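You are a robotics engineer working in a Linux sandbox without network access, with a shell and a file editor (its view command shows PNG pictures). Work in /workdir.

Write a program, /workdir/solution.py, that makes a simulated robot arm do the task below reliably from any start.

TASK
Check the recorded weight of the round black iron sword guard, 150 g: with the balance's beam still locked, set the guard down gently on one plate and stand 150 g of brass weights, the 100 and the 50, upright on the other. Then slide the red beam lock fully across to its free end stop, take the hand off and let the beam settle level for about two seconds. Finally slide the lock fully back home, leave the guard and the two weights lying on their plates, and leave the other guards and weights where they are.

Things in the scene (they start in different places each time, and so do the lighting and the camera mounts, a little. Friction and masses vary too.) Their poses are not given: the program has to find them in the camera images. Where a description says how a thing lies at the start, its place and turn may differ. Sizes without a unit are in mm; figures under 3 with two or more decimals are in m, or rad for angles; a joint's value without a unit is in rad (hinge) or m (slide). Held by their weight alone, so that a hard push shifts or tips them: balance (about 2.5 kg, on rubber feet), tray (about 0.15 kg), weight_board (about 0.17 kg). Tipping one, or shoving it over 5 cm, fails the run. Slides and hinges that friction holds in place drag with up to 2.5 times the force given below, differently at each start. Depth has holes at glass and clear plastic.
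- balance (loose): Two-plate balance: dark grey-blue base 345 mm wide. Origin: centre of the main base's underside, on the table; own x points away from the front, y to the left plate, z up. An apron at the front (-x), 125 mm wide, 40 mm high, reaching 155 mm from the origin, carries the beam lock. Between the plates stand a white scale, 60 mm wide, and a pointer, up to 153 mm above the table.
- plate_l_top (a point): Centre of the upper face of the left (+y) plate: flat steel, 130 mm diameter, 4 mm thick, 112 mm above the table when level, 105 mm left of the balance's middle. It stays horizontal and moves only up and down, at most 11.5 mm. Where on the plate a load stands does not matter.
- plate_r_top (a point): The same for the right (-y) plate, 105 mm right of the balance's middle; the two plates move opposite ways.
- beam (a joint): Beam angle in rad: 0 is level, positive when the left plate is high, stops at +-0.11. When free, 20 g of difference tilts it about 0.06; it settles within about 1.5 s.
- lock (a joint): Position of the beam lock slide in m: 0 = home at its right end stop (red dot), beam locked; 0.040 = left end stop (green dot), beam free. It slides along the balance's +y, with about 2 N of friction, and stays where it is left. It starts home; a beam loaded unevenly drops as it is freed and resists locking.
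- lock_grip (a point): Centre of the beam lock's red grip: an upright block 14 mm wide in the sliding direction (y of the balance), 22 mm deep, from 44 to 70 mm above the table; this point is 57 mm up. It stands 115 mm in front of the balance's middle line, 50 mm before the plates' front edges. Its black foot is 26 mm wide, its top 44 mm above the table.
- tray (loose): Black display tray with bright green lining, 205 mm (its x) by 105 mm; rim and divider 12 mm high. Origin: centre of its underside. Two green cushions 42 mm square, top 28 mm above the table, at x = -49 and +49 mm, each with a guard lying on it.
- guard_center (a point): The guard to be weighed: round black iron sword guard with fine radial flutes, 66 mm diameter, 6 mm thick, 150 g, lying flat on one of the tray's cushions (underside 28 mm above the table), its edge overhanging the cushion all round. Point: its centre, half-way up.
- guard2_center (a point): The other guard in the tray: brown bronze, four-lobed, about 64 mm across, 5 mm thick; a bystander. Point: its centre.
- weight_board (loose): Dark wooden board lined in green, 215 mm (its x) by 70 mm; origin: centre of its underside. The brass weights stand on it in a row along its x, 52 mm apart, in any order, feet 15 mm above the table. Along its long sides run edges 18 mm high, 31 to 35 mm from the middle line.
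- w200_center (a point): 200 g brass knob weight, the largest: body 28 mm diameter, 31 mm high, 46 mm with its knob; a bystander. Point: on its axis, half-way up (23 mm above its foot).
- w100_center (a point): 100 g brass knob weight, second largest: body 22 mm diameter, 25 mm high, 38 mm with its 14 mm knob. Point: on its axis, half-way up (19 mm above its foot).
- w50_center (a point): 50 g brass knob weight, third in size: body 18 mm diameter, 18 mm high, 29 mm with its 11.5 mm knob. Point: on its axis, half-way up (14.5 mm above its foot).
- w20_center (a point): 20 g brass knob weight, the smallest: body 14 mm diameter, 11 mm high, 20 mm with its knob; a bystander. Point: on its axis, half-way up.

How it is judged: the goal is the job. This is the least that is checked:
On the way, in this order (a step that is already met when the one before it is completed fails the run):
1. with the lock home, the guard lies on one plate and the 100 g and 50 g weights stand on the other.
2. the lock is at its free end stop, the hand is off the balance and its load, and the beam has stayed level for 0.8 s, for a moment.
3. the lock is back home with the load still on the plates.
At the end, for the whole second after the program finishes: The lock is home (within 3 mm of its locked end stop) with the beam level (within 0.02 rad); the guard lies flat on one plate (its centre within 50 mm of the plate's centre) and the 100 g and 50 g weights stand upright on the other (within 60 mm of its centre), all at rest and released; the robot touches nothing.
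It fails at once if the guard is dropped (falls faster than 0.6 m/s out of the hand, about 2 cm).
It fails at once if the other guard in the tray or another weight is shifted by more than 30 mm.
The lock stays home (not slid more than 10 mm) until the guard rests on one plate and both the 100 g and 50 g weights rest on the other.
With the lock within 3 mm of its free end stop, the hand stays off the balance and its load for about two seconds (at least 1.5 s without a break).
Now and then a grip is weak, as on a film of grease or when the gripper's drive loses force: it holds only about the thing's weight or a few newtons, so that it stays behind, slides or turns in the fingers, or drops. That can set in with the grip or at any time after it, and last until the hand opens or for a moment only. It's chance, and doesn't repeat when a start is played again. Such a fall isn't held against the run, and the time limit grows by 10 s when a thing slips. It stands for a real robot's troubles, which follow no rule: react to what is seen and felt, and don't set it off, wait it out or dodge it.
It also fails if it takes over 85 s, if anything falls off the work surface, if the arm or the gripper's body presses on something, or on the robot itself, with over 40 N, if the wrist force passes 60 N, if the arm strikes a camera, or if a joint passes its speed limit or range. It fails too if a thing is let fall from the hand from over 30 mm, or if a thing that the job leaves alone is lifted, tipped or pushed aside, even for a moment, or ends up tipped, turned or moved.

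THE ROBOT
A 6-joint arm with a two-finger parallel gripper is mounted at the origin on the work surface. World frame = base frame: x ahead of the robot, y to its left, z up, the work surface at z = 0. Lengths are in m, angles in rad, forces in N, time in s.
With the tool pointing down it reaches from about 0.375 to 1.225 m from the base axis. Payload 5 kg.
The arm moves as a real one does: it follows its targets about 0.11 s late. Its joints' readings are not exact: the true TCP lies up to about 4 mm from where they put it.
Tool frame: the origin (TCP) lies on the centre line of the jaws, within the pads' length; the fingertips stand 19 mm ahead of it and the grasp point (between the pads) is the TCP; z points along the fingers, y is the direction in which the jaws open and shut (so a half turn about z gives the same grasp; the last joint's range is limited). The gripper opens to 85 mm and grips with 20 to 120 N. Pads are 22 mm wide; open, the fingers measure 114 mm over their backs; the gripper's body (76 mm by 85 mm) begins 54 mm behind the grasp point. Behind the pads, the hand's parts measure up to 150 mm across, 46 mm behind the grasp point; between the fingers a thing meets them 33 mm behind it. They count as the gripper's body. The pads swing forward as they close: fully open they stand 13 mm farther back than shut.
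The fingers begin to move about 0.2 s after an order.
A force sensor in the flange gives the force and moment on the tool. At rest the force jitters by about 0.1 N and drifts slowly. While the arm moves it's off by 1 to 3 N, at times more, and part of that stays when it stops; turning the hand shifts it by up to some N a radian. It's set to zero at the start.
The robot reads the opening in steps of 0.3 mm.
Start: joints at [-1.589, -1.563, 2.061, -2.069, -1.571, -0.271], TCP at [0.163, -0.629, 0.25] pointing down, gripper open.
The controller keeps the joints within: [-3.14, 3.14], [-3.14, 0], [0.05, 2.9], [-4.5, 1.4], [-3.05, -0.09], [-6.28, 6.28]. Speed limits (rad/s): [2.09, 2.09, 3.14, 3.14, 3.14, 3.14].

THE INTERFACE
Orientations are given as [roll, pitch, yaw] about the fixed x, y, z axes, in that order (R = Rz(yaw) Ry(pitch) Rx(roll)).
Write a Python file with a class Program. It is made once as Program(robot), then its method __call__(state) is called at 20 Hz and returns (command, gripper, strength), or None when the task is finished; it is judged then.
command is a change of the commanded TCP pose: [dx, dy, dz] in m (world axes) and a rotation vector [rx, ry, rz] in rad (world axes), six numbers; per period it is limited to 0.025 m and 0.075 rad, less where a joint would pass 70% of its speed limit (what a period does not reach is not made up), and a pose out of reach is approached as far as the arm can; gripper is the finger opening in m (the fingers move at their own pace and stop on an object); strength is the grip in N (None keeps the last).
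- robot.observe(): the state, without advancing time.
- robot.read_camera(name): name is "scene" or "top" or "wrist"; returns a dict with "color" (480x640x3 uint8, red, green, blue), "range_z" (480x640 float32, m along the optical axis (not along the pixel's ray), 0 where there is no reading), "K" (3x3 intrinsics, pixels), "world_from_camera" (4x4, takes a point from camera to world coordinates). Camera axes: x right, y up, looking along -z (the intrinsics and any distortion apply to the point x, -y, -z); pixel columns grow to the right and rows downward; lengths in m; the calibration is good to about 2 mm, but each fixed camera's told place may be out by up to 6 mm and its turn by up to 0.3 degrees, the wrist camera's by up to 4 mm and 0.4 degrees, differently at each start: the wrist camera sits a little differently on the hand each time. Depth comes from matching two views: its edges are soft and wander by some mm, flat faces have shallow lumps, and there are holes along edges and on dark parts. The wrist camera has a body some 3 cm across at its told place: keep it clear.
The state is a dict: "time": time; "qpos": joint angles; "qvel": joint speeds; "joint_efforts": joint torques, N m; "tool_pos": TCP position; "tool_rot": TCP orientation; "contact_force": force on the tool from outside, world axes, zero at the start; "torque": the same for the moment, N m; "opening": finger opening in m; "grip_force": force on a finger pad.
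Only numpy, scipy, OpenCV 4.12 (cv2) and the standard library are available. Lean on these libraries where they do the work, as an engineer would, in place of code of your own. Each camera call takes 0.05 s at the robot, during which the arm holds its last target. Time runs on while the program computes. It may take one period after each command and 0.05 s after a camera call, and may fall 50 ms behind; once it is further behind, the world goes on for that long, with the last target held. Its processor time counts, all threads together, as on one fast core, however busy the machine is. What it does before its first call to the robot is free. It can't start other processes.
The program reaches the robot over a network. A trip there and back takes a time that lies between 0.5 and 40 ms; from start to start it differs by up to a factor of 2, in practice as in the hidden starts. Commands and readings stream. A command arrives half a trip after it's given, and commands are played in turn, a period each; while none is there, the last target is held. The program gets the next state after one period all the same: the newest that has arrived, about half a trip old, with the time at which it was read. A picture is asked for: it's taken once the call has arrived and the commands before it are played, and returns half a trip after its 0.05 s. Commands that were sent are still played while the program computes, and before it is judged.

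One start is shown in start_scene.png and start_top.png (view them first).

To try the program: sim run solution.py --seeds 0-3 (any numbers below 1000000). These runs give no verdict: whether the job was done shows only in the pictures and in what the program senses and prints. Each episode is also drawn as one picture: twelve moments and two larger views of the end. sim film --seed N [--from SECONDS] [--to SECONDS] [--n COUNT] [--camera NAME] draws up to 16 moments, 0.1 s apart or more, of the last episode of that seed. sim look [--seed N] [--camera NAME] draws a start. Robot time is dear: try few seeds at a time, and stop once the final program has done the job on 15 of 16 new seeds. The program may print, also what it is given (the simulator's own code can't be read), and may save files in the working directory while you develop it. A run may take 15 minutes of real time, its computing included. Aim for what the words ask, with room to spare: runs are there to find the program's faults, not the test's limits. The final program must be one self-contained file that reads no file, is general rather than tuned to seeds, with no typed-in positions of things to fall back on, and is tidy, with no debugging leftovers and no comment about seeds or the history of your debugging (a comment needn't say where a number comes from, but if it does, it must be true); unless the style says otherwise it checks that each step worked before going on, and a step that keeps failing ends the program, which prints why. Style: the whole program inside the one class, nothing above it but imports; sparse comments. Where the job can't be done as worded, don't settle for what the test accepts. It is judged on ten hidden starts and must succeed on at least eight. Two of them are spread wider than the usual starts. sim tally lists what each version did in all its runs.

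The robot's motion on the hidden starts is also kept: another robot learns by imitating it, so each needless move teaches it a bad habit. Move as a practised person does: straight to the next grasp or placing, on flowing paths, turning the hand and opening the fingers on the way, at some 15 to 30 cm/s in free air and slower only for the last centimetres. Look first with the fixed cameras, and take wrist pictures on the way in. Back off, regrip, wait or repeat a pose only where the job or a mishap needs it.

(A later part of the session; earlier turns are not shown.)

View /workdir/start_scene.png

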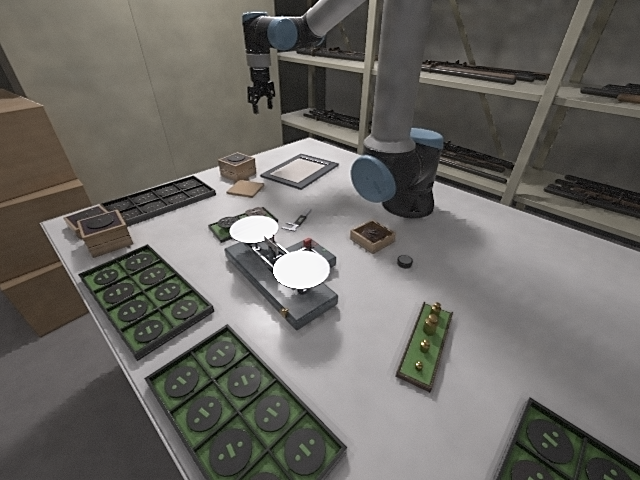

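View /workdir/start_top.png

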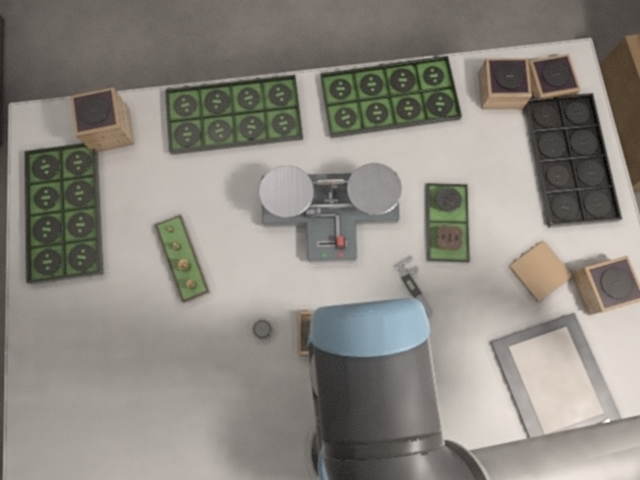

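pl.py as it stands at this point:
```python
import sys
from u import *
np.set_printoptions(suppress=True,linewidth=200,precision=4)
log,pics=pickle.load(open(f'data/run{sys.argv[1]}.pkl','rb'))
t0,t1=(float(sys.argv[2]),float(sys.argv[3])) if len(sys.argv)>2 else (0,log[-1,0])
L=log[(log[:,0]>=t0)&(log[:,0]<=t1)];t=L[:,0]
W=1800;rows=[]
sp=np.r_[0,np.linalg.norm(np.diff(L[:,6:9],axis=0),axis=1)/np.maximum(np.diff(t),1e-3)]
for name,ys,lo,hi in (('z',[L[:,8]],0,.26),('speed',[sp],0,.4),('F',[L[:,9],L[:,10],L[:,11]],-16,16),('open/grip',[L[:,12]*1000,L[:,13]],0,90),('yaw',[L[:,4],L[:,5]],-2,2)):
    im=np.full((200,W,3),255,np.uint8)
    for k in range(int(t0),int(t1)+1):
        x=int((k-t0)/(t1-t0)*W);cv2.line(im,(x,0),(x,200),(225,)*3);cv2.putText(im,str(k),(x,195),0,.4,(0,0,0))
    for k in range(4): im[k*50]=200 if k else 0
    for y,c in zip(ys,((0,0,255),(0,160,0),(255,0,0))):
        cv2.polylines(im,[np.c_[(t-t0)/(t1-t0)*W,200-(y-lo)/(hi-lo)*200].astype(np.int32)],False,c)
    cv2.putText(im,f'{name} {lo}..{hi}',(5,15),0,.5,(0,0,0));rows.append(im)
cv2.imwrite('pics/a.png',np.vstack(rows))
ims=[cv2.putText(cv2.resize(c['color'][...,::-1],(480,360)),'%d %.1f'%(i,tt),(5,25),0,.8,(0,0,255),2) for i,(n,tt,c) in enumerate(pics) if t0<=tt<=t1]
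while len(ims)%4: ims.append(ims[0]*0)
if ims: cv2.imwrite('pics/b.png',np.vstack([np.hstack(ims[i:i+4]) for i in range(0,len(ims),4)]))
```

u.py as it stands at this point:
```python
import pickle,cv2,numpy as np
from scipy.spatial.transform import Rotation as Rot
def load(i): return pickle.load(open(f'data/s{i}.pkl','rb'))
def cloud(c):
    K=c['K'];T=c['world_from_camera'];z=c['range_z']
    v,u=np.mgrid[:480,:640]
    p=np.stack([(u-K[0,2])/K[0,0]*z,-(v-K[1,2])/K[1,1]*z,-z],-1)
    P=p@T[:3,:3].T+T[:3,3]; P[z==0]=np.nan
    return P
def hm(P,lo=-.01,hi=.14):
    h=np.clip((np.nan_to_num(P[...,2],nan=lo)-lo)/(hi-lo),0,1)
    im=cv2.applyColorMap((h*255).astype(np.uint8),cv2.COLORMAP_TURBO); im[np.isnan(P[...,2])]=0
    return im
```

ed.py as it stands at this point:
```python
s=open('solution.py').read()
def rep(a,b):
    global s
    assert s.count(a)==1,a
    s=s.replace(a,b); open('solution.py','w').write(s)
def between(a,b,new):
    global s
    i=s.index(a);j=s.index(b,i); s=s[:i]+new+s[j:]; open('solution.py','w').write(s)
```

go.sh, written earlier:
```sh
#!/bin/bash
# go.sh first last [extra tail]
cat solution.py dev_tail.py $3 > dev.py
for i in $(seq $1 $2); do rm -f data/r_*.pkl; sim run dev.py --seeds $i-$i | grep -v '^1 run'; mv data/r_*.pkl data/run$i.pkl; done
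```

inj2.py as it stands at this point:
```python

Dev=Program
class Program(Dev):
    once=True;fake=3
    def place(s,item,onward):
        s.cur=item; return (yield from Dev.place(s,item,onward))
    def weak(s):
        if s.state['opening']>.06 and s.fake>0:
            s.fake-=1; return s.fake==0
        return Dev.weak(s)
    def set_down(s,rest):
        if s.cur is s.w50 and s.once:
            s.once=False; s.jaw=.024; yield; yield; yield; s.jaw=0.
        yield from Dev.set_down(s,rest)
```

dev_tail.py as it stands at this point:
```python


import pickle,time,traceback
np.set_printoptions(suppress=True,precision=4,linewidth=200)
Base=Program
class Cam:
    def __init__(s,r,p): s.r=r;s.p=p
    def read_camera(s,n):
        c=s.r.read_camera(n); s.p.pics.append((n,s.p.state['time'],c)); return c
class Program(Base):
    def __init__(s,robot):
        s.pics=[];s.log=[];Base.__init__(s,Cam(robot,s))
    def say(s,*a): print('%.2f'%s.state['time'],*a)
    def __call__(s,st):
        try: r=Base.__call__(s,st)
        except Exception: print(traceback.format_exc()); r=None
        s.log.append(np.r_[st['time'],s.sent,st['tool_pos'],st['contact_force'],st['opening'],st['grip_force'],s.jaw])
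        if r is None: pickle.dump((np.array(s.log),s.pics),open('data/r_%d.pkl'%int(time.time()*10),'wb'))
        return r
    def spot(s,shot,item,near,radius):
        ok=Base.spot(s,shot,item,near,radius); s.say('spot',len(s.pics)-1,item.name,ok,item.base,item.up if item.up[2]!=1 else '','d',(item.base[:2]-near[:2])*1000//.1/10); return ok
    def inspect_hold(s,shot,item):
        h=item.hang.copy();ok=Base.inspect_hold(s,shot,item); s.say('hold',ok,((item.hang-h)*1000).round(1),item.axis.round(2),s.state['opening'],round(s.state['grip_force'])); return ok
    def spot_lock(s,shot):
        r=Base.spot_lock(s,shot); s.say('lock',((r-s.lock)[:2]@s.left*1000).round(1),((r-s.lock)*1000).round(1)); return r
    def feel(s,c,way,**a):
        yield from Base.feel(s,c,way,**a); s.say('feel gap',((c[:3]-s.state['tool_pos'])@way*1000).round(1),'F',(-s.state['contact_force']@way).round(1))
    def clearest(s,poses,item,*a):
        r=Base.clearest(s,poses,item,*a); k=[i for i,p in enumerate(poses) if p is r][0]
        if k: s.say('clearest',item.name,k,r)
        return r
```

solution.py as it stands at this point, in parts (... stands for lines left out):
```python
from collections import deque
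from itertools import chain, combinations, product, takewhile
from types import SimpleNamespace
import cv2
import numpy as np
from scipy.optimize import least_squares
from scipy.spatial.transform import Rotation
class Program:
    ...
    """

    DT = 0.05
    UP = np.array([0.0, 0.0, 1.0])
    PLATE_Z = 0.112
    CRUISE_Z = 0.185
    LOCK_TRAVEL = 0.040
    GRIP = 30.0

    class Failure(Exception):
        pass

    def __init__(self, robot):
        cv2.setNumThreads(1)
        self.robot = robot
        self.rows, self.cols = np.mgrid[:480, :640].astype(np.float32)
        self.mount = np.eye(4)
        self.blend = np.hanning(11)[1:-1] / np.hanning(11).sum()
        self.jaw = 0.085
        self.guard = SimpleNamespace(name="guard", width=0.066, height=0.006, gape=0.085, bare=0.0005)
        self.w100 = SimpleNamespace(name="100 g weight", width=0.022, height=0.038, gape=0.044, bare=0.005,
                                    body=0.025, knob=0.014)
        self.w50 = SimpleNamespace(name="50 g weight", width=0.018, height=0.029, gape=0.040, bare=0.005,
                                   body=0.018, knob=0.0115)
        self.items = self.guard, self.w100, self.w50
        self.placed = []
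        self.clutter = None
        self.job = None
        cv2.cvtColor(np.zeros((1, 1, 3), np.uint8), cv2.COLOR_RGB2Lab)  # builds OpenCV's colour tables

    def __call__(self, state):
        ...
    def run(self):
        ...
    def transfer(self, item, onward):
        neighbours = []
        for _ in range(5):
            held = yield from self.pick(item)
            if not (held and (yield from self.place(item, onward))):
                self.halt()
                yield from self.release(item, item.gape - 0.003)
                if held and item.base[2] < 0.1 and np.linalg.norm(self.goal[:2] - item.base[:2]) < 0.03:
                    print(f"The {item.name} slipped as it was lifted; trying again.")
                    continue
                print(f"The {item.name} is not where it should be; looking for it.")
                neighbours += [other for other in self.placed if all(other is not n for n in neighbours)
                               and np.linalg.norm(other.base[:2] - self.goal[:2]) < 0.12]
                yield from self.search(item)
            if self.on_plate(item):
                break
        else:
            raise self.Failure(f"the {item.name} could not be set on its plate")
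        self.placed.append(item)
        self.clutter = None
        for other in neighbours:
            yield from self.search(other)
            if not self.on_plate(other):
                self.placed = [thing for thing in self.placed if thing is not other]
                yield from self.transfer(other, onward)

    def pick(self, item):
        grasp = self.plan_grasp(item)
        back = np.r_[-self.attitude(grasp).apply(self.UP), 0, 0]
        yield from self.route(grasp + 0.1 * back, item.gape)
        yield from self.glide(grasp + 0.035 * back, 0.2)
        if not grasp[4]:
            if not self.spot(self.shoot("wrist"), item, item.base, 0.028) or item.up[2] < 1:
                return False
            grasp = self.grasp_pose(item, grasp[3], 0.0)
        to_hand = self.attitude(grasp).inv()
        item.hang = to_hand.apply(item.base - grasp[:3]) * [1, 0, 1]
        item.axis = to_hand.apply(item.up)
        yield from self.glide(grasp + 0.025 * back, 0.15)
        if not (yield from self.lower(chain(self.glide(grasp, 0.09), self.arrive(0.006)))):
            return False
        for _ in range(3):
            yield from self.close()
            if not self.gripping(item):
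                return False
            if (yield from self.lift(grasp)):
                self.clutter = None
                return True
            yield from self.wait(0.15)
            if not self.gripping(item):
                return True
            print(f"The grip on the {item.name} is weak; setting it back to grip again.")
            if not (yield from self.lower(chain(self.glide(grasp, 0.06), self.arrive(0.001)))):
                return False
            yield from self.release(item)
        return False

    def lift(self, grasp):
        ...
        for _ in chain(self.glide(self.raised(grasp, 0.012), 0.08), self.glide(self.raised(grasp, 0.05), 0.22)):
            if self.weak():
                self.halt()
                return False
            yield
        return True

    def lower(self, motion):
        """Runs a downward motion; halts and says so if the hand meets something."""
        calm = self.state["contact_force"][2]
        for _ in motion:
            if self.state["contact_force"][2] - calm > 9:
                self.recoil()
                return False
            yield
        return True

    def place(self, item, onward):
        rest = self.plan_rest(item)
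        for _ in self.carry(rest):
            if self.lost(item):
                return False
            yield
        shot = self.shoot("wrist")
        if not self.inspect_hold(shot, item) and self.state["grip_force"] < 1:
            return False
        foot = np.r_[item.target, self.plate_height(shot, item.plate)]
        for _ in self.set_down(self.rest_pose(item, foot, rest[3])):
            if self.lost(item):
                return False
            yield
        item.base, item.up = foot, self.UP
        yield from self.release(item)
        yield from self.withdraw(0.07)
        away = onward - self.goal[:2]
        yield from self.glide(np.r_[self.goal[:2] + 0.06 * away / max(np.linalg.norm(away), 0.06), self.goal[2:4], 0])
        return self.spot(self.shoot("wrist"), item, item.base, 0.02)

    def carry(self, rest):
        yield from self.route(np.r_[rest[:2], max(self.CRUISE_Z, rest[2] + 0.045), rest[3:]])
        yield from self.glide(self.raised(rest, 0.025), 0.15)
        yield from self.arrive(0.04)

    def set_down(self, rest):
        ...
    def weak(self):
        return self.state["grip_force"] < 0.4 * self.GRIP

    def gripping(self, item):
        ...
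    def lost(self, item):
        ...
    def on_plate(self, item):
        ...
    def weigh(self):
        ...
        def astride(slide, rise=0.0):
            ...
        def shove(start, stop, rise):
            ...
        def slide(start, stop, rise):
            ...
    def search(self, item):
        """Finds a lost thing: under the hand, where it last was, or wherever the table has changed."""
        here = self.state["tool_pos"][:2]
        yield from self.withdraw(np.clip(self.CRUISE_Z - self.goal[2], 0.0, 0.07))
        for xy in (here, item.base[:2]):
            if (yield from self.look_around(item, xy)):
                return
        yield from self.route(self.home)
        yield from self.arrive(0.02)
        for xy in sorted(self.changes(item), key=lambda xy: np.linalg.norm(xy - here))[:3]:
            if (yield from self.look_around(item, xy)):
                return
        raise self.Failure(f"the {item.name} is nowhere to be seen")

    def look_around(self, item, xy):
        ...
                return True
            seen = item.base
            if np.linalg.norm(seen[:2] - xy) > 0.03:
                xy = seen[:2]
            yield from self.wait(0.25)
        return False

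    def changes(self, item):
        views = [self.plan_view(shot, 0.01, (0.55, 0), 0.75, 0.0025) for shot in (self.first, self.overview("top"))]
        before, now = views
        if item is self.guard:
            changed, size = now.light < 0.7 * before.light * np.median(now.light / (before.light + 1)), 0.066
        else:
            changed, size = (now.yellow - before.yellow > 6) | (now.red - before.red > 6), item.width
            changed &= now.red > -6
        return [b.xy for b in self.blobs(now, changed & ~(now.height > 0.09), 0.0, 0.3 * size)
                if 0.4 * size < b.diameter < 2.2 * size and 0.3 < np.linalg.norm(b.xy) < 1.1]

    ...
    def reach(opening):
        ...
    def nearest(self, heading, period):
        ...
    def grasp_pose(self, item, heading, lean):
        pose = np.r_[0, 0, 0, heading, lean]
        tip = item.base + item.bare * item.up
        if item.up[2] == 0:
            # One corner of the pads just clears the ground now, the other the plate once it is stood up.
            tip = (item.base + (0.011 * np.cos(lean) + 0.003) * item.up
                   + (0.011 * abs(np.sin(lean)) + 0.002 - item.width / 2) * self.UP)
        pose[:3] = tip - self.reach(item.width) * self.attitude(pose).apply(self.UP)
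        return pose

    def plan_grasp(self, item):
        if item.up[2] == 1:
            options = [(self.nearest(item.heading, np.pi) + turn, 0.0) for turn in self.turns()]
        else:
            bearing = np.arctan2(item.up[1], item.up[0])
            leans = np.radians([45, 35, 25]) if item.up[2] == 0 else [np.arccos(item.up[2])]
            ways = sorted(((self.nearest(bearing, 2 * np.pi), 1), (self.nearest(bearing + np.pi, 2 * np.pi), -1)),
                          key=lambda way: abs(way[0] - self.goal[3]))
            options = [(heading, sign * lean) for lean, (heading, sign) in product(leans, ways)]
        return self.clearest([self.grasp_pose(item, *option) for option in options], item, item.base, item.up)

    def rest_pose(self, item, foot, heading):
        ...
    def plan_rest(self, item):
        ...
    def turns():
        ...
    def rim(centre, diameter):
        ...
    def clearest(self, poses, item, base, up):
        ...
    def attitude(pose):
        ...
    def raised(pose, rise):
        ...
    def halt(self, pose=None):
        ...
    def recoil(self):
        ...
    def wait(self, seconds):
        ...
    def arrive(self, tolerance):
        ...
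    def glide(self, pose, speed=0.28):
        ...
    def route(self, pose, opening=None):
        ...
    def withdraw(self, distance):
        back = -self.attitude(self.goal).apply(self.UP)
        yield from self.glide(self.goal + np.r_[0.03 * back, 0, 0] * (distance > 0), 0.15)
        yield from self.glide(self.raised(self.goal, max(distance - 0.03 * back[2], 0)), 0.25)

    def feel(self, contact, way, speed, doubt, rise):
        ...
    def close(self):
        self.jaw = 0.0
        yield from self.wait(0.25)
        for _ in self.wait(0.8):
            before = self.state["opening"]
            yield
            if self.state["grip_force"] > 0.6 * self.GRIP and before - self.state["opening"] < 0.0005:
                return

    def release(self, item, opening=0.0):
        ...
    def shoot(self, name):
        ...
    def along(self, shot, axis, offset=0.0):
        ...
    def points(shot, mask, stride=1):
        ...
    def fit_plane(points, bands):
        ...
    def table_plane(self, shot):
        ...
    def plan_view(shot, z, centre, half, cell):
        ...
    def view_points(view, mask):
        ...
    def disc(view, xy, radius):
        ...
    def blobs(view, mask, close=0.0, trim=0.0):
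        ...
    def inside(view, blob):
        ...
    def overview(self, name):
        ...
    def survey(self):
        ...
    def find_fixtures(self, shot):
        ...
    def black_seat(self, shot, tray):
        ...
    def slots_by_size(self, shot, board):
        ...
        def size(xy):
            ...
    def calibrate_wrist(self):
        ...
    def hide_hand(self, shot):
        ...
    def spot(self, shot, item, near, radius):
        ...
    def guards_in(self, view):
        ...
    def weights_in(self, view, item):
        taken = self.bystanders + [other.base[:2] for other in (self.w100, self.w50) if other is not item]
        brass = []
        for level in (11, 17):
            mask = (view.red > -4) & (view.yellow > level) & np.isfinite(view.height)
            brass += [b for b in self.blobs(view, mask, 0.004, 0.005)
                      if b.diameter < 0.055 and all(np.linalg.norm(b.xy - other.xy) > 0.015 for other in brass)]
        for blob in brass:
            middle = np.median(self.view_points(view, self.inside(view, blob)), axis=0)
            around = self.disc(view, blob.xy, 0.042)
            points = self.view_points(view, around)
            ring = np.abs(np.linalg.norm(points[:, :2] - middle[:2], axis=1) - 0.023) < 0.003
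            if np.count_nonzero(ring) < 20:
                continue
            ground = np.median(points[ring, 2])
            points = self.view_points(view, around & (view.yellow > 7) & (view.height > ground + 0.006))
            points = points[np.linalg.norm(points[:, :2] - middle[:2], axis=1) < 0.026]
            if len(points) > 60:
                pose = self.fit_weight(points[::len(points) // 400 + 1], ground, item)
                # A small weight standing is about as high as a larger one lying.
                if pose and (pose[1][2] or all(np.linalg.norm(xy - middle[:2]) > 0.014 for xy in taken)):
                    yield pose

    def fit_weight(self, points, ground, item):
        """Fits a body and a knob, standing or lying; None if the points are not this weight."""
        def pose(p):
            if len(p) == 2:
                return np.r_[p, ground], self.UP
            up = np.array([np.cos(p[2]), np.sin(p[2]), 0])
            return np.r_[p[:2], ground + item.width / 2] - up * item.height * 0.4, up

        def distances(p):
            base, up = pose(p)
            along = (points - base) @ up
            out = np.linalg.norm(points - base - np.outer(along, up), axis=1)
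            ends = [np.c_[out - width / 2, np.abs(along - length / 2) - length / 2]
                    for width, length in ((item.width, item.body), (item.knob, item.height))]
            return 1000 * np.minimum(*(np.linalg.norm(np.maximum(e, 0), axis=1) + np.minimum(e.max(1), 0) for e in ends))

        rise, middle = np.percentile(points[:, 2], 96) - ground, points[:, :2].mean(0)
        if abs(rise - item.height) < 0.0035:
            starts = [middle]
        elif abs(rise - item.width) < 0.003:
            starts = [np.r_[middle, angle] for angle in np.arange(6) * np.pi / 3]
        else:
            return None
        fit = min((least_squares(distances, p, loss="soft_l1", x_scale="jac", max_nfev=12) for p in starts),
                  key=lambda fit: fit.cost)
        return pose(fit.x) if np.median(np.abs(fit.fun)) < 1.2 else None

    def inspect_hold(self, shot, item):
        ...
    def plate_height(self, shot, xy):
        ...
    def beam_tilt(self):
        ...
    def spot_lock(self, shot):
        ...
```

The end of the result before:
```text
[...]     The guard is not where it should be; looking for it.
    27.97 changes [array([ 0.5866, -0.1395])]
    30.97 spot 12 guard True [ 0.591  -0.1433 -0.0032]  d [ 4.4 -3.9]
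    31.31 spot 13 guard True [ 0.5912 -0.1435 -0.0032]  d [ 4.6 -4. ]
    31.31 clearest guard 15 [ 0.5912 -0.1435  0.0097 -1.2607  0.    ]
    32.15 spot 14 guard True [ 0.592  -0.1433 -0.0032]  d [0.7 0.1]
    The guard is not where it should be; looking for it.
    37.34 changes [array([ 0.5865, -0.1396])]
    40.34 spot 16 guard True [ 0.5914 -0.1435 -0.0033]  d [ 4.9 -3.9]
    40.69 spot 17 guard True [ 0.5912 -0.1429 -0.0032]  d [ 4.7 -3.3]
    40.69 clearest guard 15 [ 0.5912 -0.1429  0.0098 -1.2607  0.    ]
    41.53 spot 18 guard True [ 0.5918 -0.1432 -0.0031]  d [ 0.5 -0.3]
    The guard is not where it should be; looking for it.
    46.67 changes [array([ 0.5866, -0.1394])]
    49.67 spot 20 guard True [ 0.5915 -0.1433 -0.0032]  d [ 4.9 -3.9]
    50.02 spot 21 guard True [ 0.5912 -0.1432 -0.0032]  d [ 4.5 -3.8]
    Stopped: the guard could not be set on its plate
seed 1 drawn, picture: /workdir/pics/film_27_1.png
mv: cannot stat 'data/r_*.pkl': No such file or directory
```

```bash
cd /workdir; python3 pl.py 1 11.5 15.5; sim film --seed 0 --from 3 --to 5.4 --n 16 --camera wrist; python3 - <<'E'
from u import *
np.set_printoptions(suppress=True,linewidth=200,precision=4)
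log,pics=pickle.load(open('data/run1.pkl','rb'))
print(log[(log[:,0]>13.6)&(log[:,0]<15)][:,[0,3,6,7,8,9,10,11,12,13,14]])
E
```

View /workdir/pics/b.png

View /workdir/pics/part_1_0.png

```text
picture: /workdir/pics/part_1_0.png
[[ 13.6417   0.0637   0.5908  -0.1434   0.0858   0.5561   0.5224  -2.2603   0.0849   0.       0.085 ]
 [ 13.6917   0.0554   0.5909  -0.1434   0.0826   0.6808   0.2664   1.3748   0.0849   0.       0.085 ]
 [ 13.7417   0.0479   0.5914  -0.1436   0.0779   1.458   -0.2237   2.7182   0.0849   0.       0.085 ]
 [ 13.7917   0.0414   0.5915  -0.1436   0.0709   1.1025  -0.009    0.8734   0.0849   0.       0.085 ]
 [ 13.8417   0.0359   0.5915  -0.1436   0.063    0.8109   0.2756  -0.9484   0.0849   0.       0.085 ]
 [ 13.8917   0.031    0.5915  -0.1435   0.0552   0.6266  -0.9676  -0.4002   0.0849   0.       0.085 ]
 [ 13.9417   0.0266   0.5915  -0.1434   0.048    0.2021   0.759   -0.2273   0.0849   0.       0.085 ]
 [ 13.9917   0.0224   0.5915  -0.1433   0.0416   1.2999   0.2864   0.1712   0.0849   0.       0.085 ]
 [ 14.0417   0.0186   0.5916  -0.1433   0.036    0.6925  -0.225    0.9711   0.0849   0.       0.085 ]
 [ 14.0917   0.0154   0.5917  -0.1432   0.031    0.6129   0.5736   0.737    0.0849   0.       0.085 ]
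 [ 14.1417   0.0129   0.5918  -0.1432   0.0265   0.3306   0.5479   0.6251   0.0849   0.       0.085 ]
 [ 14.1917   0.0112   0.5918  -0.1432   0.0224   1.5611  -0.1691   1.9209   0.0849   0.       0.085 ]
 [ 14.2417   0.0103   0.5918  -0.1432   0.0187   0.2772   0.5006   1.1287   0.0849   0.       0.085 ]
 [ 14.2917   0.0099   0.5918  -0.1432   0.0156   0.2177   1.1002   0.6798   0.0849   0.       0.    ]
 [ 14.3417   0.0098   0.5918  -0.1432   0.0133  -0.1394   0.4731   0.587    0.0849   0.       0.    ]
 [ 14.3917   0.0098   0.5917  -0.1432   0.0116   0.297    0.3101   0.1494   0.0849   0.       0.    ]
 [ 14.4417   0.0098   0.5918  -0.1432   0.0106  -0.1105   0.6297  -0.6443   0.0849   0.       0.    ]
 [ 14.4917   0.0098   0.5918  -0.1432   0.0101   0.2755   0.595    0.5129   0.0849   0.       0.    ]
 [ 14.5417   0.0098   0.5918  -0.1432   0.0099   0.3249   0.6995   0.3842   0.0846   0.       0.    ]
 [ 14.5917   0.0098   0.5918  -0.1432   0.0099   0.4187   0.5962   0.2421   0.0783   0.       0.    ]
 [ 14.6417   0.0098   0.5918  -0.1432   0.0099 -18.7658   7.9596  50.2288   0.0724  23.4412   0.    ]
 [ 14.6917   0.0098   0.5917  -0.1435   0.0103 -22.3222   5.4897  47.2882   0.0707  23.6256   0.    ]
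 [ 14.7417   0.0098   0.5918  -0.1436   0.0106 -24.9787   4.6993  48.5405   0.0699  23.9525   0.    ]
 [ 14.7917   0.0098   0.5918  -0.1437   0.0107 -24.617    4.4921  47.8791   0.0696  23.7935   0.085 ]
 [ 14.8417   0.0098   0.5918  -0.1437   0.0107 -24.8173   4.6493  48.1104   0.0694  23.7858   0.085 ]
 [ 14.8917   0.0098   0.5918  -0.1437   0.0107 -24.7787   4.653   47.3039   0.0694  23.7396   0.085 ]
 [ 14.9417   0.0098   0.5918  -0.1437   0.0108 -25.0424   4.8068  47.421    0.0694  23.6337   0.085 ]
 [ 14.9917   0.0098   0.5918  -0.1437   0.0107 -24.7466   5.0028  47.3774   0.0694  23.5959   0.085 ]]
```

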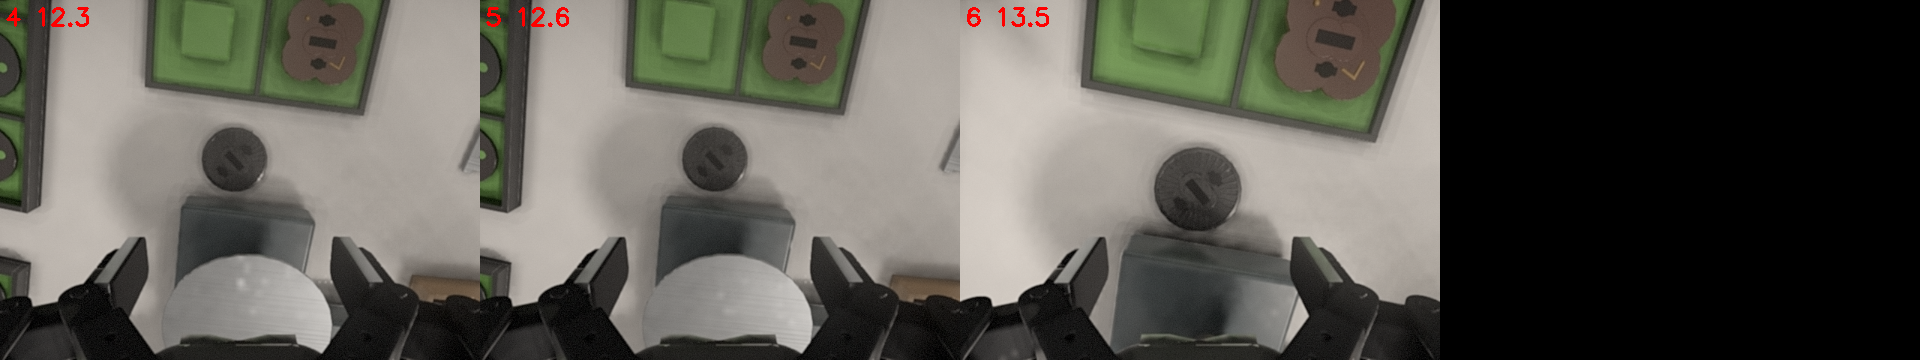

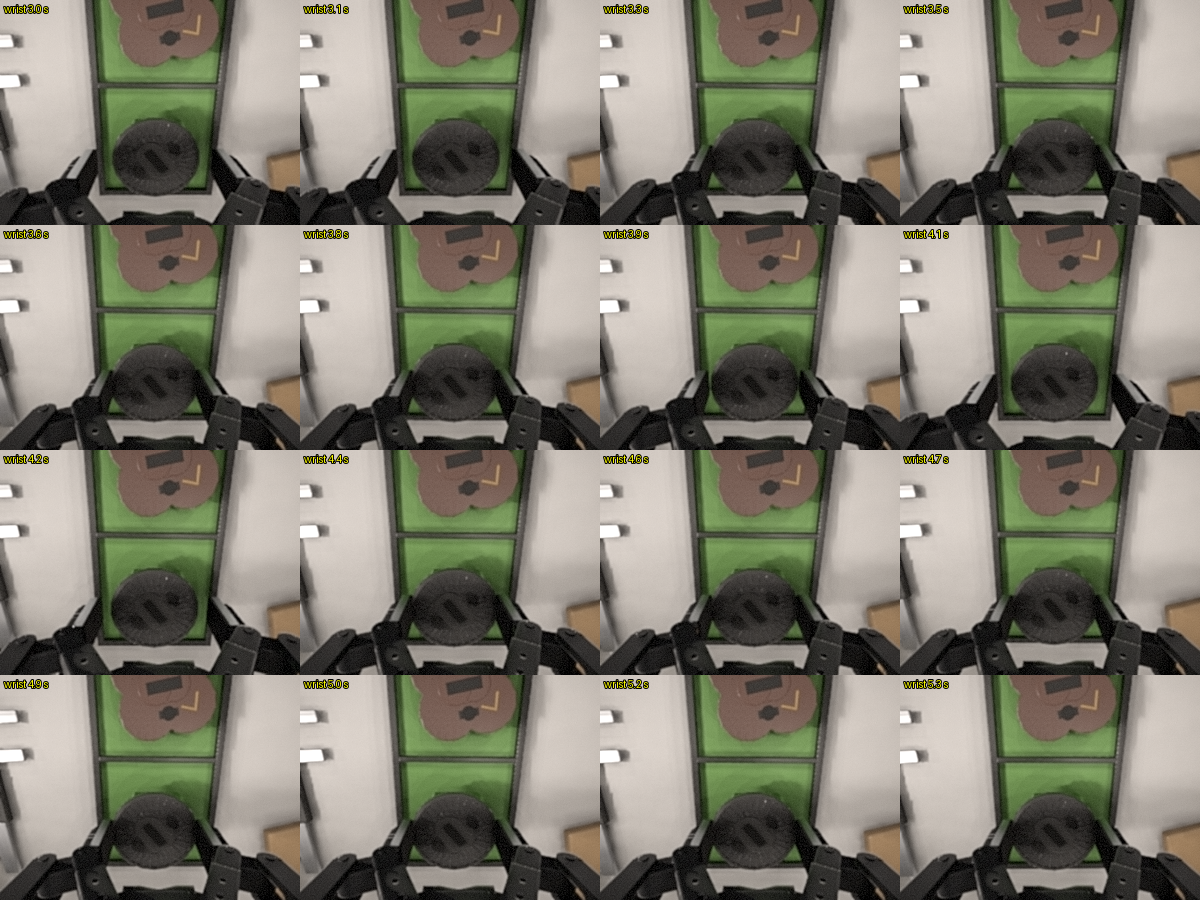

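```bash
cd /workdir; python3 - <<'E'
from ed import *
rep("GRIP = 30.0","GRIP = 20.0")
rep("bare=0.0005","bare=0.003")
rep("< 0.4 * self.GRIP","< 0.55 * self.GRIP")
rep('''self.state["grip_force"] > 0.6 * self.GRIP and''','''not self.weak() and''')
rep("abs(np.sin(lean)) + 0.002 ","abs(np.sin(lean)) + 0.0025 ")
between("            if (yield from self.lift(grasp)):","    def lower(",'''            if (yield from self.lift(item, grasp)):
                self.clutter = None
                return True
            print(f"The grip on the {item.name} is weak; gripping again.")
            yield from self.release(item)
        return False

    def lift(self, item, grasp):
        """Lifts straight up. If the grip gives way, goes back down to the grasp and returns False."""
        for _ in range(3):
            first = self.raised(self.goal, 0.012)
            if (yield from self.during(lambda: not self.weak(), self.glide(first, 0.08),
                                       self.glide(self.raised(grasp, 0.05), 0.22))):
                break
            if (yield from self.during(lambda: self.weak() and self.gripping(item),
                                       self.glide(grasp, 0.03), self.arrive(0.001))):
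                return False
            if not self.gripping(item):
                break
        return True

    def during(self, condition, *motions):
        """Runs motions while a condition holds; halts and returns False when it no longer does."""
        for _ in chain(*motions):
            if not condition():
                self.halt()
                return False
            yield
        return True

''')
between("    def lower(","    def place(",'''    def lower(self, motion):
        """Runs a downward motion; stops and returns False if the hand meets something."""
        calm = self.state["contact_force"][2]
        clear = yield from self.during(lambda: self.state["contact_force"][2] - calm < 9, motion)
        if not clear:
            self.recoil()
        return clear

''')
rep('''        for _ in self.carry(rest):
            if self.lost(item):
                return False
            yield
''','''        if not (yield from self.during(lambda: not self.lost(item), self.carry(rest))):
            return False
''')
rep('''        for _ in self.set_down(self.rest_pose(item, foot, rest[3])):
            if self.lost(item):
                return False
            yield
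''','''        if not (yield from self.during(lambda: not self.lost(item), self.set_down(self.rest_pose(item, foot, rest[3])))):
            return False
''')
rep('''        yield from self.route(np.r_[rest[:2], max(''','''        yield from self.route(np.r_[rest[:2], max(''')
E
python3 - <<'E'
s=open('dev_tail.py').read()
s=s.replace("        if r is None: pickle","        if len(s.log)%5==0 or np.linalg.norm(st['contact_force'])>20: np.save('data/lastlog.npy',np.array(s.log))\n        if r is None: pickle")
open('dev_tail.py','w').write(s)
s=open('inj2.py').read()
s=s.replace("""        if s.state['opening']>.06 and s.fake>0:
            s.fake-=1; return s.fake==0
""","""        if s.fake and s.jaw==0 and s.state['opening']>.06 and s.state['grip_force']>12 and (s.sent[2]>s.state['tool_pos'][2]+.002 or s.fake==1):
            s.fake=1; return True
        if s.fake==1 and s.state['grip_force']<5: s.fake=0
""")
open('inj2.py','w').write(s)
E
./go.sh 0 0 inj2.py; ./go.sh 1 1 inj1.py
```

```text
seed 0: ran (43.1 s, 0.17 s of it while the program computed)
  peaks (forces smoothed over 0.04 s; joint_speed as a share of its limit): {'wrist_N': 12.11, 'joint_speed': 0.36}
  printed:
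    2.09 spot 2 guard True [ 0.3738 -0.3358  0.0249]  d [-1.9  5.2]
    The grip on the guard is weak; gripping again.
    6.62 hold True [ 0.  -0.   0.2] [ 0.  0. -1.] 0.064192 22
    7.86 feel gap -2.2 F 0.8
    8.81 spot 4 guard True [ 0.5533 -0.0773  0.1076]  d [-0.9 -0.3]
    10.68 spot 5 100 g weight True [0.5634 0.3668 0.0123]  d [-7.9  4.7]
    13.62 hold True [0. 0. 0.] [ 0.  0. -1.] 0.021216 22
    14.65 feel gap -0.4 F 0.7
    15.60 spot 7 100 g weight True [0.6013 0.1143 0.1111]  d [-0.8 -0.4]
    16.63 spot 8 50 g weight True [0.6488 0.3016 0.0124]  d [-4.8  3.1]
    19.37 hold True [0. 0. 0.] [ 0.  0. -1.] 0.016864 21
    The 50 g weight is not where it should be; looking for it.
    21.10 spot 10 50 g weight True [0.5585 0.1429 0.1185] [0.6454 0.7638 0.    ] d [-4.7 -3.3]
    21.50 spot 11 50 g weight True [0.5584 0.1426 0.1183] [0.6329 0.7742 0.    ] d [-4.7 -3.6]
    25.89 clearest 50 g weight 3 [ 0.5499  0.1385  0.1364  0.5365 -0.7854]
    28.24 hold True [0. 0. 0.] [ 0.71  0.   -0.71] 0.01632 22
    29.38 feel gap -1.0 F -4.9
    31.07 spot 13 50 g weight True [0.5631 0.1466 0.1093]  d [0.4 0.5]
    31.76 spot 14 100 g weight True [0.6037 0.1137 0.1095]  d [95.8 17.6]
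    32.93 spot 15 100 g weight True [0.602  0.114  0.1094]  d [-1.7  0.3]
    34.12 lock 3.8 [ 0.7  3.7 -3.1]
    36.25 feel gap -0.0 F 13.5
    37.05 lock 39.7 [ 5.1 39.4  0.2]
    40.75 feel gap -0.3 F 1.9
    41.70 lock -0.3 [-0.5 -0.3  0.1]
    The guard balances 150 g (beam within 0.007 rad of level); the lock is home.
seed 0 drawn, picture: /workdir/pics/film_28_0.png
seed 1: ran (39.81 s, 0.05 s of it while the program computed)
  peaks (forces smoothed over 0.04 s; joint_speed as a share of its limit): {'wrist_N': 9.47, 'joint_speed': 0.46}
  printed:
    2.77 spot 2 guard True [ 0.6431 -0.2511  0.025 ]  d [ 4.8 -8.4]
    4.96 INJECT [ 0.6269 -0.2133  0.129 ]
    The guard is not where it should be; looking for it.
    9.26 changes [array([ 0.5939, -0.1403])]
    12.25 spot 4 guard True [ 0.5985 -0.1452 -0.0032]  d [ 4.6 -5. ]
    12.59 spot 5 guard True [ 0.5982 -0.1453 -0.0032]  d [ 4.3 -5.1]
    12.59 clearest guard 13 [ 0.5982 -0.1453  0.0123 -1.0862  0.    ]
    13.59 spot 6 guard True [ 0.5991 -0.1452 -0.0032]  d [0.9 0.1]
    16.39 hold True [ 0. -0. -0.] [ 0.  0. -1.] 0.064192 22
    17.58 feel gap -1.6 F -0.1
    18.58 spot 8 guard True [ 0.5491 -0.0352  0.1076]  d [-0.7 -0.3]
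    20.62 spot 9 100 g weight True [0.4435 0.4155 0.0124]  d [ 0.3 -3.4]
    23.62 hold True [0. 0. 0.] [ 0.  0. -1.] 0.021216 22
    24.72 feel gap -0.3 F 0.3
    25.67 spot 11 100 g weight True [0.5031 0.161  0.1112]  d [-0.1  0.7]
    26.87 spot 12 50 g weight True [0.4036 0.3839 0.0122]  d [ 5.  -8.3]
    28.91 INJECT [0.409  0.3765 0.0868]
    The 50 g weight is not where it should be; looking for it.
    33.91 changes [array([0.4739, 0.2832])]
    38.00 spot 14 50 g weight True [0.4675 0.2888 0.0061] [ 0.5162 -0.8565  0.    ] d [-6.5  5.6]
    38.34 spot 15 50 g weight True [0.4671 0.2889 0.0061] [ 0.498  -0.8672  0.    ] d [-6.8  5.6]
    Stopped: there is no room for the hand around the 50 g weight
seed 1 drawn, picture: /workdir/pics/film_29_1.png
```

```bash
cd /workdir; python3 - <<'E'
from ed import *
rep("np.radians([45, 35, 25])","np.radians([45, 35, 25, 0, -20, -40])")
rep('''    def place(self, item, onward):
''','''    def place(self, item, onward):
        if item.up[2] == 0 and item.axis[2] > -0.3:
            yield from self.during(lambda: not self.lost(item), self.lay_aside(item))
            return False
''')
rep('''if held and item.base[2] < 0.1 and np.linalg''','''if held and item.up[2] == 1 and item.base[2] < 0.1 and np.linalg''')
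rep('''    def changes(self''','''    def lay_aside(self, item):
        """Lays a toppled weight on bare table, its knob away from the balance, where it can be taken leaning."""
        view = self.plan_view(self.first, 0.0, item.base, 0.4, 0.005)
        bare = cv2.medianBlur(np.uint8((view.height < 0.008) & (view.light > 0.6 * np.median(view.light))), 3)
        spots = self.view_points(view, cv2.distanceTransform(bare, cv2.DIST_L2, 3) * view.cell > 0.06)[:, :2]
        spots = spots[(np.abs(np.linalg.norm(spots, axis=1) - 0.66) < 0.2)
                      & (np.linalg.norm(spots[:, None] - self.plates, axis=2).min(1) > 0.17)]
        if not len(spots):
            raise self.Failure(f"there is no bare table to turn the {item.name} on")
        xy = spots[np.argmin(np.linalg.norm(spots - item.base[:2], axis=1))]
        knob = np.sign(item.axis[0]) * (xy - self.plates.mean(0))
        pose = np.r_[0, 0, 0, np.arctan2(knob[1], knob[0]), self.goal[4]]
        pose[:3] = np.r_[xy, item.width / 2] - self.attitude(pose).apply(item.hang)
        yield from self.glide(np.r_[self.goal[:2], self.CRUISE_Z, self.goal[3:]])
        yield from self.route(np.r_[pose[:2], self.CRUISE_Z, pose[3:]])
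        yield from self.glide(self.raised(pose, 0.04), 0.2)
        yield from self.set_down(self.raised(pose, self.table_plane(self.shoot("wrist")) @ [*xy, 1]))
        item.base = np.r_[xy, item.width / 2]

    def changes(self''')
rep('''        yield from self.withdraw(np.clip(self.CRUISE_Z - self.goal[2], 0.0, 0.07))
''','''        if self.goal[2] < self.CRUISE_Z - 0.03:
            yield from self.withdraw(self.CRUISE_Z - self.goal[2])
''')
rep(" * (distance > 0), 0.15)",", 0.15)")
E
sed "s/__PLAN__/{'50 g weight':.045}/" inj.py > inj1.py; ./go.sh 1 1 inj1.py; sed "s/__PLAN__/{'100 g weight':.07,'50 g weight':.03}/" inj.py > inj1.py;  ./go.sh 10 10 inj1.py
```

```text
seed 1: ran (31.88 s, 0.66 s of it while the program computed)
  peaks (forces smoothed over 0.04 s; joint_speed as a share of its limit): {'wrist_N': 6.93, 'joint_speed': 0.31}
  printed:
    2.77 spot 2 guard True [ 0.6431 -0.2511  0.025 ]  d [ 4.8 -8.4]
    5.71 hold True [ 0.  -0.   0.1] [ 0.  0. -1.] 0.064192 22
    6.95 feel gap -2.1 F 0.7
    7.95 spot 4 guard True [ 0.5495 -0.0351  0.1076]  d [-0.3 -0.2]
    9.94 spot 5 100 g weight True [0.4437 0.4144 0.012 ]  d [ 0.5 -4.6]
    12.94 hold True [0. 0. 0.] [-0.  0. -1.] 0.021216 22
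    14.04 feel gap -1.0 F 0.9
    14.99 spot 7 100 g weight True [0.5035 0.1605 0.1113]  d [0.3 0.2]
    16.18 spot 8 50 g weight True [0.4041 0.3832 0.0122]  d [ 5.5 -9. ]
    18.23 INJECT [0.4092 0.3762 0.0868]
    The 50 g weight is not where it should be; looking for it.
    19.27 spot 9 50 g weight True [0.4681 0.2917 0.0061] [ 0.5027 -0.8644  0.    ] d [-13.1  15.2]
    19.62 spot 10 50 g weight True [0.4679 0.2917 0.0062] [ 0.4918 -0.8707  0.    ] d [-13.4  15.2]
    19.62 clearest 50 g weight 6 [ 0.4748  0.2795  0.019   2.0849 -0.    ]
    21.93 spot 11 50 g weight True [0.4679 0.2925 0.0062] [ 0.4845 -0.8748  0.    ] d [0.  0.8]
    The 50 g weight is not where it should be; looking for it.
    23.02 spot 12 50 g weight True [0.4667 0.2936 0.0062] [ 0.5362 -0.8441  0.    ] d [-8.4 14. ]
    23.43 spot 13 50 g weight True [0.4669 0.2934 0.0063] [ 0.5306 -0.8476  0.    ] d [-8.2 13.8]
    23.43 clearest 50 g weight 6 [ 0.4744  0.2815  0.0191  2.1301 -0.    ]
    24.26 spot 14 50 g weight True [0.4676 0.2922 0.0061] [ 0.495  -0.8689  0.    ] d [ 0.6 -1.2]
    The 50 g weight is not where it should be; looking for it.
    25.30 spot 15 50 g weight True [0.4669 0.2932 0.0061] [ 0.547  -0.8371  0.    ] d [-7.7 11.6]
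    25.73 spot 16 50 g weight True [0.4671 0.2938 0.006 ] [ 0.5175 -0.8557  0.    ] d [-7.6 12.2]
    25.73 clearest 50 g weight 6 [ 0.4743  0.2818  0.0188  2.1147 -0.    ]
    26.57 spot 17 50 g weight True [0.4677 0.2926 0.0061] [ 0.4756 -0.8797  0.    ] d [ 0.6 -1.3]
    The 50 g weight is not where it should be; looking for it.
    27.67 spot 18 50 g weight True [0.4669 0.2933 0.0061] [ 0.5476 -0.8368  0.    ] d [-7.8 11.4]
    28.07 spot 19 50 g weight True [0.4676 0.2936 0.0061] [ 0.4762 -0.8793  0.    ] d [-7.  11.7]
    28.07 clearest 50 g weight 6 [ 0.4743  0.2813  0.0189  2.0671 -0.    ]
    28.91 spot 20 50 g weight True [0.4674 0.292  0.0062] [ 0.5051 -0.8631  0.    ] d [-0.3 -1.6]
    The 50 g weight is not where it should be; looking for it.
    30.01 spot 21 50 g weight True [0.4668 0.2932 0.0062] [ 0.5783 -0.8158  0.    ] d [-7.8 11.8]
    30.42 spot 22 50 g weight True [0.4678 0.2934 0.0061] [ 0.4869 -0.8735  0.    ] d [-6.8 12. ]
    Stopped: the 50 g weight could not be set on its plate
seed 1 drawn, picture: /workdir/pics/film_30_1.png
seed 10: ran (23.33 s)
  peaks (forces smoothed over 0.04 s; joint_speed as a share of its limit): {'wrist_N': 12.23, 'joint_speed': 0.45}
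  printed:
    2.21 spot 2 guard True [ 0.4439 -0.265   0.025 ]  d [4.9 4.6]
    5.20 hold True [-0.  -0.   0.4] [-0.  0. -1.] 0.064192 22
    6.45 feel gap -2.1 F -0.1
    7.45 spot 4 guard True [ 0.598  -0.0371  0.1076]  d [-0.4  0.8]
    9.19 spot 5 100 g weight True [0.4815 0.3402 0.0126]  d [-1.5 -3. ]
    11.33 INJECT [0.4993 0.3205 0.1169]
    The 100 g weight is not where it should be; looking for it.
    12.43 spot 6 100 g weight False [0.4815 0.3402 0.0126]  d [-116.3  130.3]
    13.68 spot 7 100 g weight False [0.4815 0.3402 0.0126]  d [0. 0.]
    21.92 spot 9 100 g weight False [0.4815 0.3402 0.0126]  d [-99.6  79. ]
    Stopped: the 100 g weight is nowhere to be seen
seed 10 drawn, picture: /workdir/pics/film_31_10.png
```

```bash
cd /workdir; python3 - <<'E'
from ed import *
rep("        if not grasp[4]:\n","        if item.up[2] == 1:\n")
E
python3 pl.py 10 11 24
```

View /workdir/pics/b.png

View /workdir/pics/film_31_10.png

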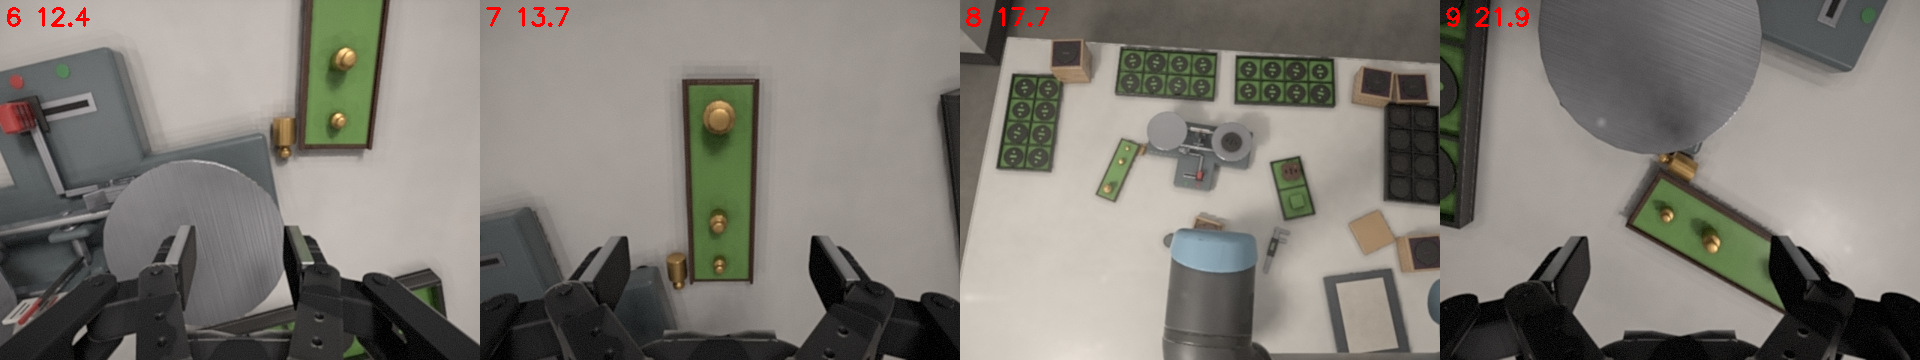

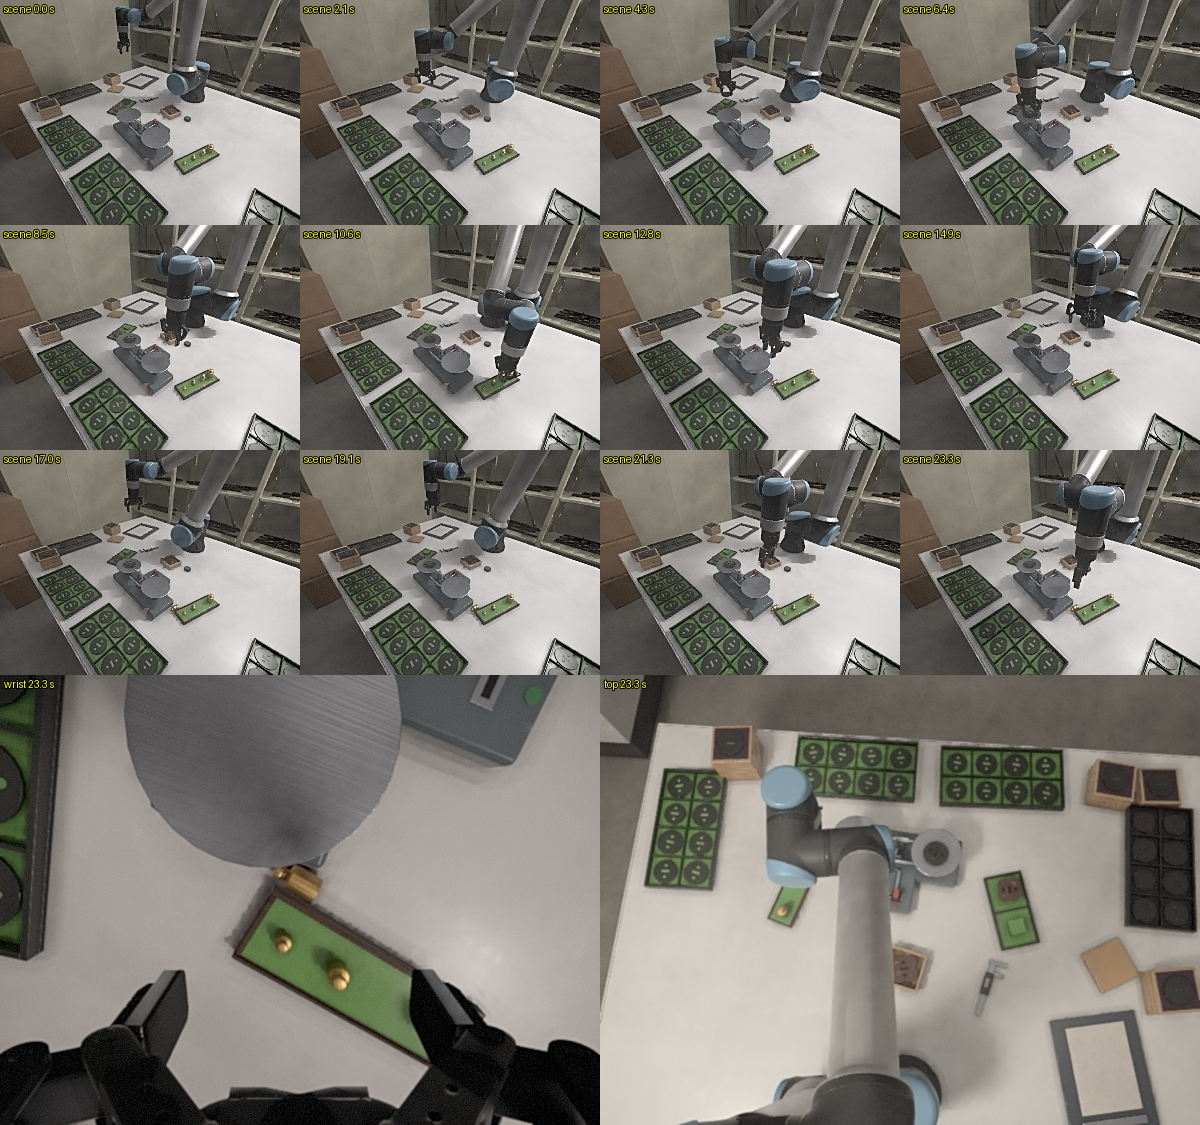

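```bash
cd /workdir; python3 - <<'E'
from ed import *
between("            ground = np.median(points[ring, 2])","    def fit_weight",'''            for ground in np.percentile(points[ring, 2], (50, 15)):
                shape = self.view_points(view, around & (view.yellow > 7) & (view.height > ground + 0.006))
                shape = shape[np.linalg.norm(shape[:, :2] - middle[:2], axis=1) < 0.026]
                pose = len(shape) > 60 and self.fit_weight(shape[::len(shape) // 400 + 1], ground, item)
                # A small weight standing is about as high as a larger one lying.
                if pose and (pose[1][2] or all(np.linalg.norm(xy - middle[:2]) > 0.014 for xy in taken)):
                    yield pose
                    break

''')
E
cat > v2.py <<'E'
from u import *
from solution import Program
class Rb:
    def __init__(s,d): s.d=d
    def read_camera(s,n): return s.d[n]
log,pics=pickle.load(open('data/run10.pkl','rb'));d=load(10);p=Program(Rb(d));p(d['st'])
for k in (6,7,9):
    d['wrist']=pics[k][2];print(p.spot(p.shoot('wrist'),p.w100,np.array([.58,.23]),.16),p.w100.base,p.w100.up)
E
python3 v2.py
sed "s/__PLAN__/{'50 g weight':.045}/" inj.py > inj1.py; ./go.sh 1 1 inj1.py | tail -n +11; sed "s/__PLAN__/{'100 g weight':.02,'50 g weight':.1}/" inj.py > inj1.py;  ./go.sh 9 9 inj1.py
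```

```text
False [0.48305221 0.3433493  0.015     ] [0. 0. 1.]
False [0.48305221 0.3433493  0.015     ] [0. 0. 1.]
False [0.48305221 0.3433493  0.015     ] [0. 0. 1.]
    15.04 spot 7 100 g weight True [0.5032 0.1604 0.1112]  d [0.1 0. ]
    16.23 spot 8 50 g weight True [0.4038 0.3832 0.0122]  d [ 5.3 -9. ]
    18.35 INJECT [0.4089 0.3762 0.0868]
    The 50 g weight is not where it should be; looking for it.
    19.40 spot 9 50 g weight True [0.467  0.2928 0.0061] [ 0.4894 -0.8721  0.    ] d [-14.   16.4]
    19.82 spot 10 50 g weight True [0.4671 0.2932 0.0061] [ 0.4829 -0.8757  0.    ] d [-13.9  16.8]
    19.82 clearest 50 g weight 6 [ 0.4739  0.2809  0.0189  2.0748 -0.    ]
    29.68 feel gap -0.2 F 18.8
seed 1 drawn, picture: /workdir/pics/film_32_1.png
seed 9: ran (56.58 s, 0.47 s of it while the program computed)
  peaks (forces smoothed over 0.04 s; joint_speed as a share of its limit): {'wrist_N': 11.94, 'joint_speed': 0.41}
  printed:
    2.22 spot 2 100 g weight True [ 0.5333 -0.3759  0.0129]  d [-6.8  0.2]
    4.11 INJECT [ 0.5336 -0.3751  0.0614]
    The 100 g weight is not where it should be; looking for it.
    5.81 spot 3 100 g weight True [ 0.5634 -0.2819  0.0091] [0.1118 0.9937 0.    ] d [-27.  -23.2]
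    6.90 spot 4 100 g weight True [ 0.5635 -0.282   0.0092] [0.1027 0.9947 0.    ] d [ 0.1 -0.2]
    6.90 clearest 100 g weight 3 [ 0.5658 -0.2592  0.0227 -1.6736 -0.6109]
    14.51 hold False [0. 0. 0.] [-0.82  0.   -0.57] 0.020944 22
    15.56 feel gap -0.3 F -1.3
    17.51 spot 6 100 g weight True [ 0.6508 -0.0584  0.109 ]  d [-1.4  0.9]
    19.51 spot 7 50 g weight True [ 0.4289 -0.3626  0.0125]  d [-7.3  9.2]
    21.85 INJECT [ 0.4802 -0.3037  0.1219]
    The 50 g weight is not where it should be; looking for it.
    22.90 spot 8 50 g weight True [ 0.5679 -0.238   0.0064] [ 0.8939 -0.4483  0.    ] d [-20.8 -60.6]
    24.12 spot 9 50 g weight True [ 0.5682 -0.2391  0.007 ] [ 0.9452 -0.3264  0.    ] d [ 0.2 -1.1]
    28.03 clearest 50 g weight 2 [ 0.6336 -0.106   0.1364 -3.2996  0.7854]
    31.08 hold True [0. 0. 0.] [-0.71 -0.   -0.71] 0.016592 21
    32.23 feel gap -0.3 F -1.2
    33.93 spot 11 50 g weight False [ 0.6483 -0.1083  0.1079]  d [0. 0.]
    The 50 g weight is not where it should be; looking for it.
    34.68 spot 12 50 g weight True [ 0.6442 -0.1073  0.1075]  d [ 53.9 -36.6]
    35.77 spot 13 50 g weight True [ 0.6443 -0.1068  0.1084]  d [0.1 0.5]
    35.77 spot 14 100 g weight True [ 0.6516 -0.0583  0.1089]  d [ 8.2 48.4]
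    36.91 spot 15 100 g weight True [ 0.6512 -0.0585  0.1085]  d [-0.4 -0.2]
    38.91 spot 16 guard True [0.3517 0.2577 0.0255]  d [-8.   4.2]
    42.11 hold True [-0.  -0.   0.6] [-0.  0. -1.] 0.06392 22
    43.25 feel gap -1.6 F 0.1
    44.25 spot 18 guard True [0.6362 0.1269 0.11  ]  d [0.1 0.9]
    47.54 lock -3.8 [-3.6 -4.1 -2.7]
    49.73 feel gap -0.2 F 3.6
    50.58 lock 40.4 [-3.1 40.3  0.2]
    54.27 feel gap 0.1 F 13.9
    55.17 lock 0.2 [-0.1  0.2  0.3]
    The guard balances 150 g (beam within 0.004 rad of level); the lock is home.
seed 9 drawn, picture: /workdir/pics/film_33_9.png
mv: cannot stat 'data/r_*.pkl': No such file or directory
```

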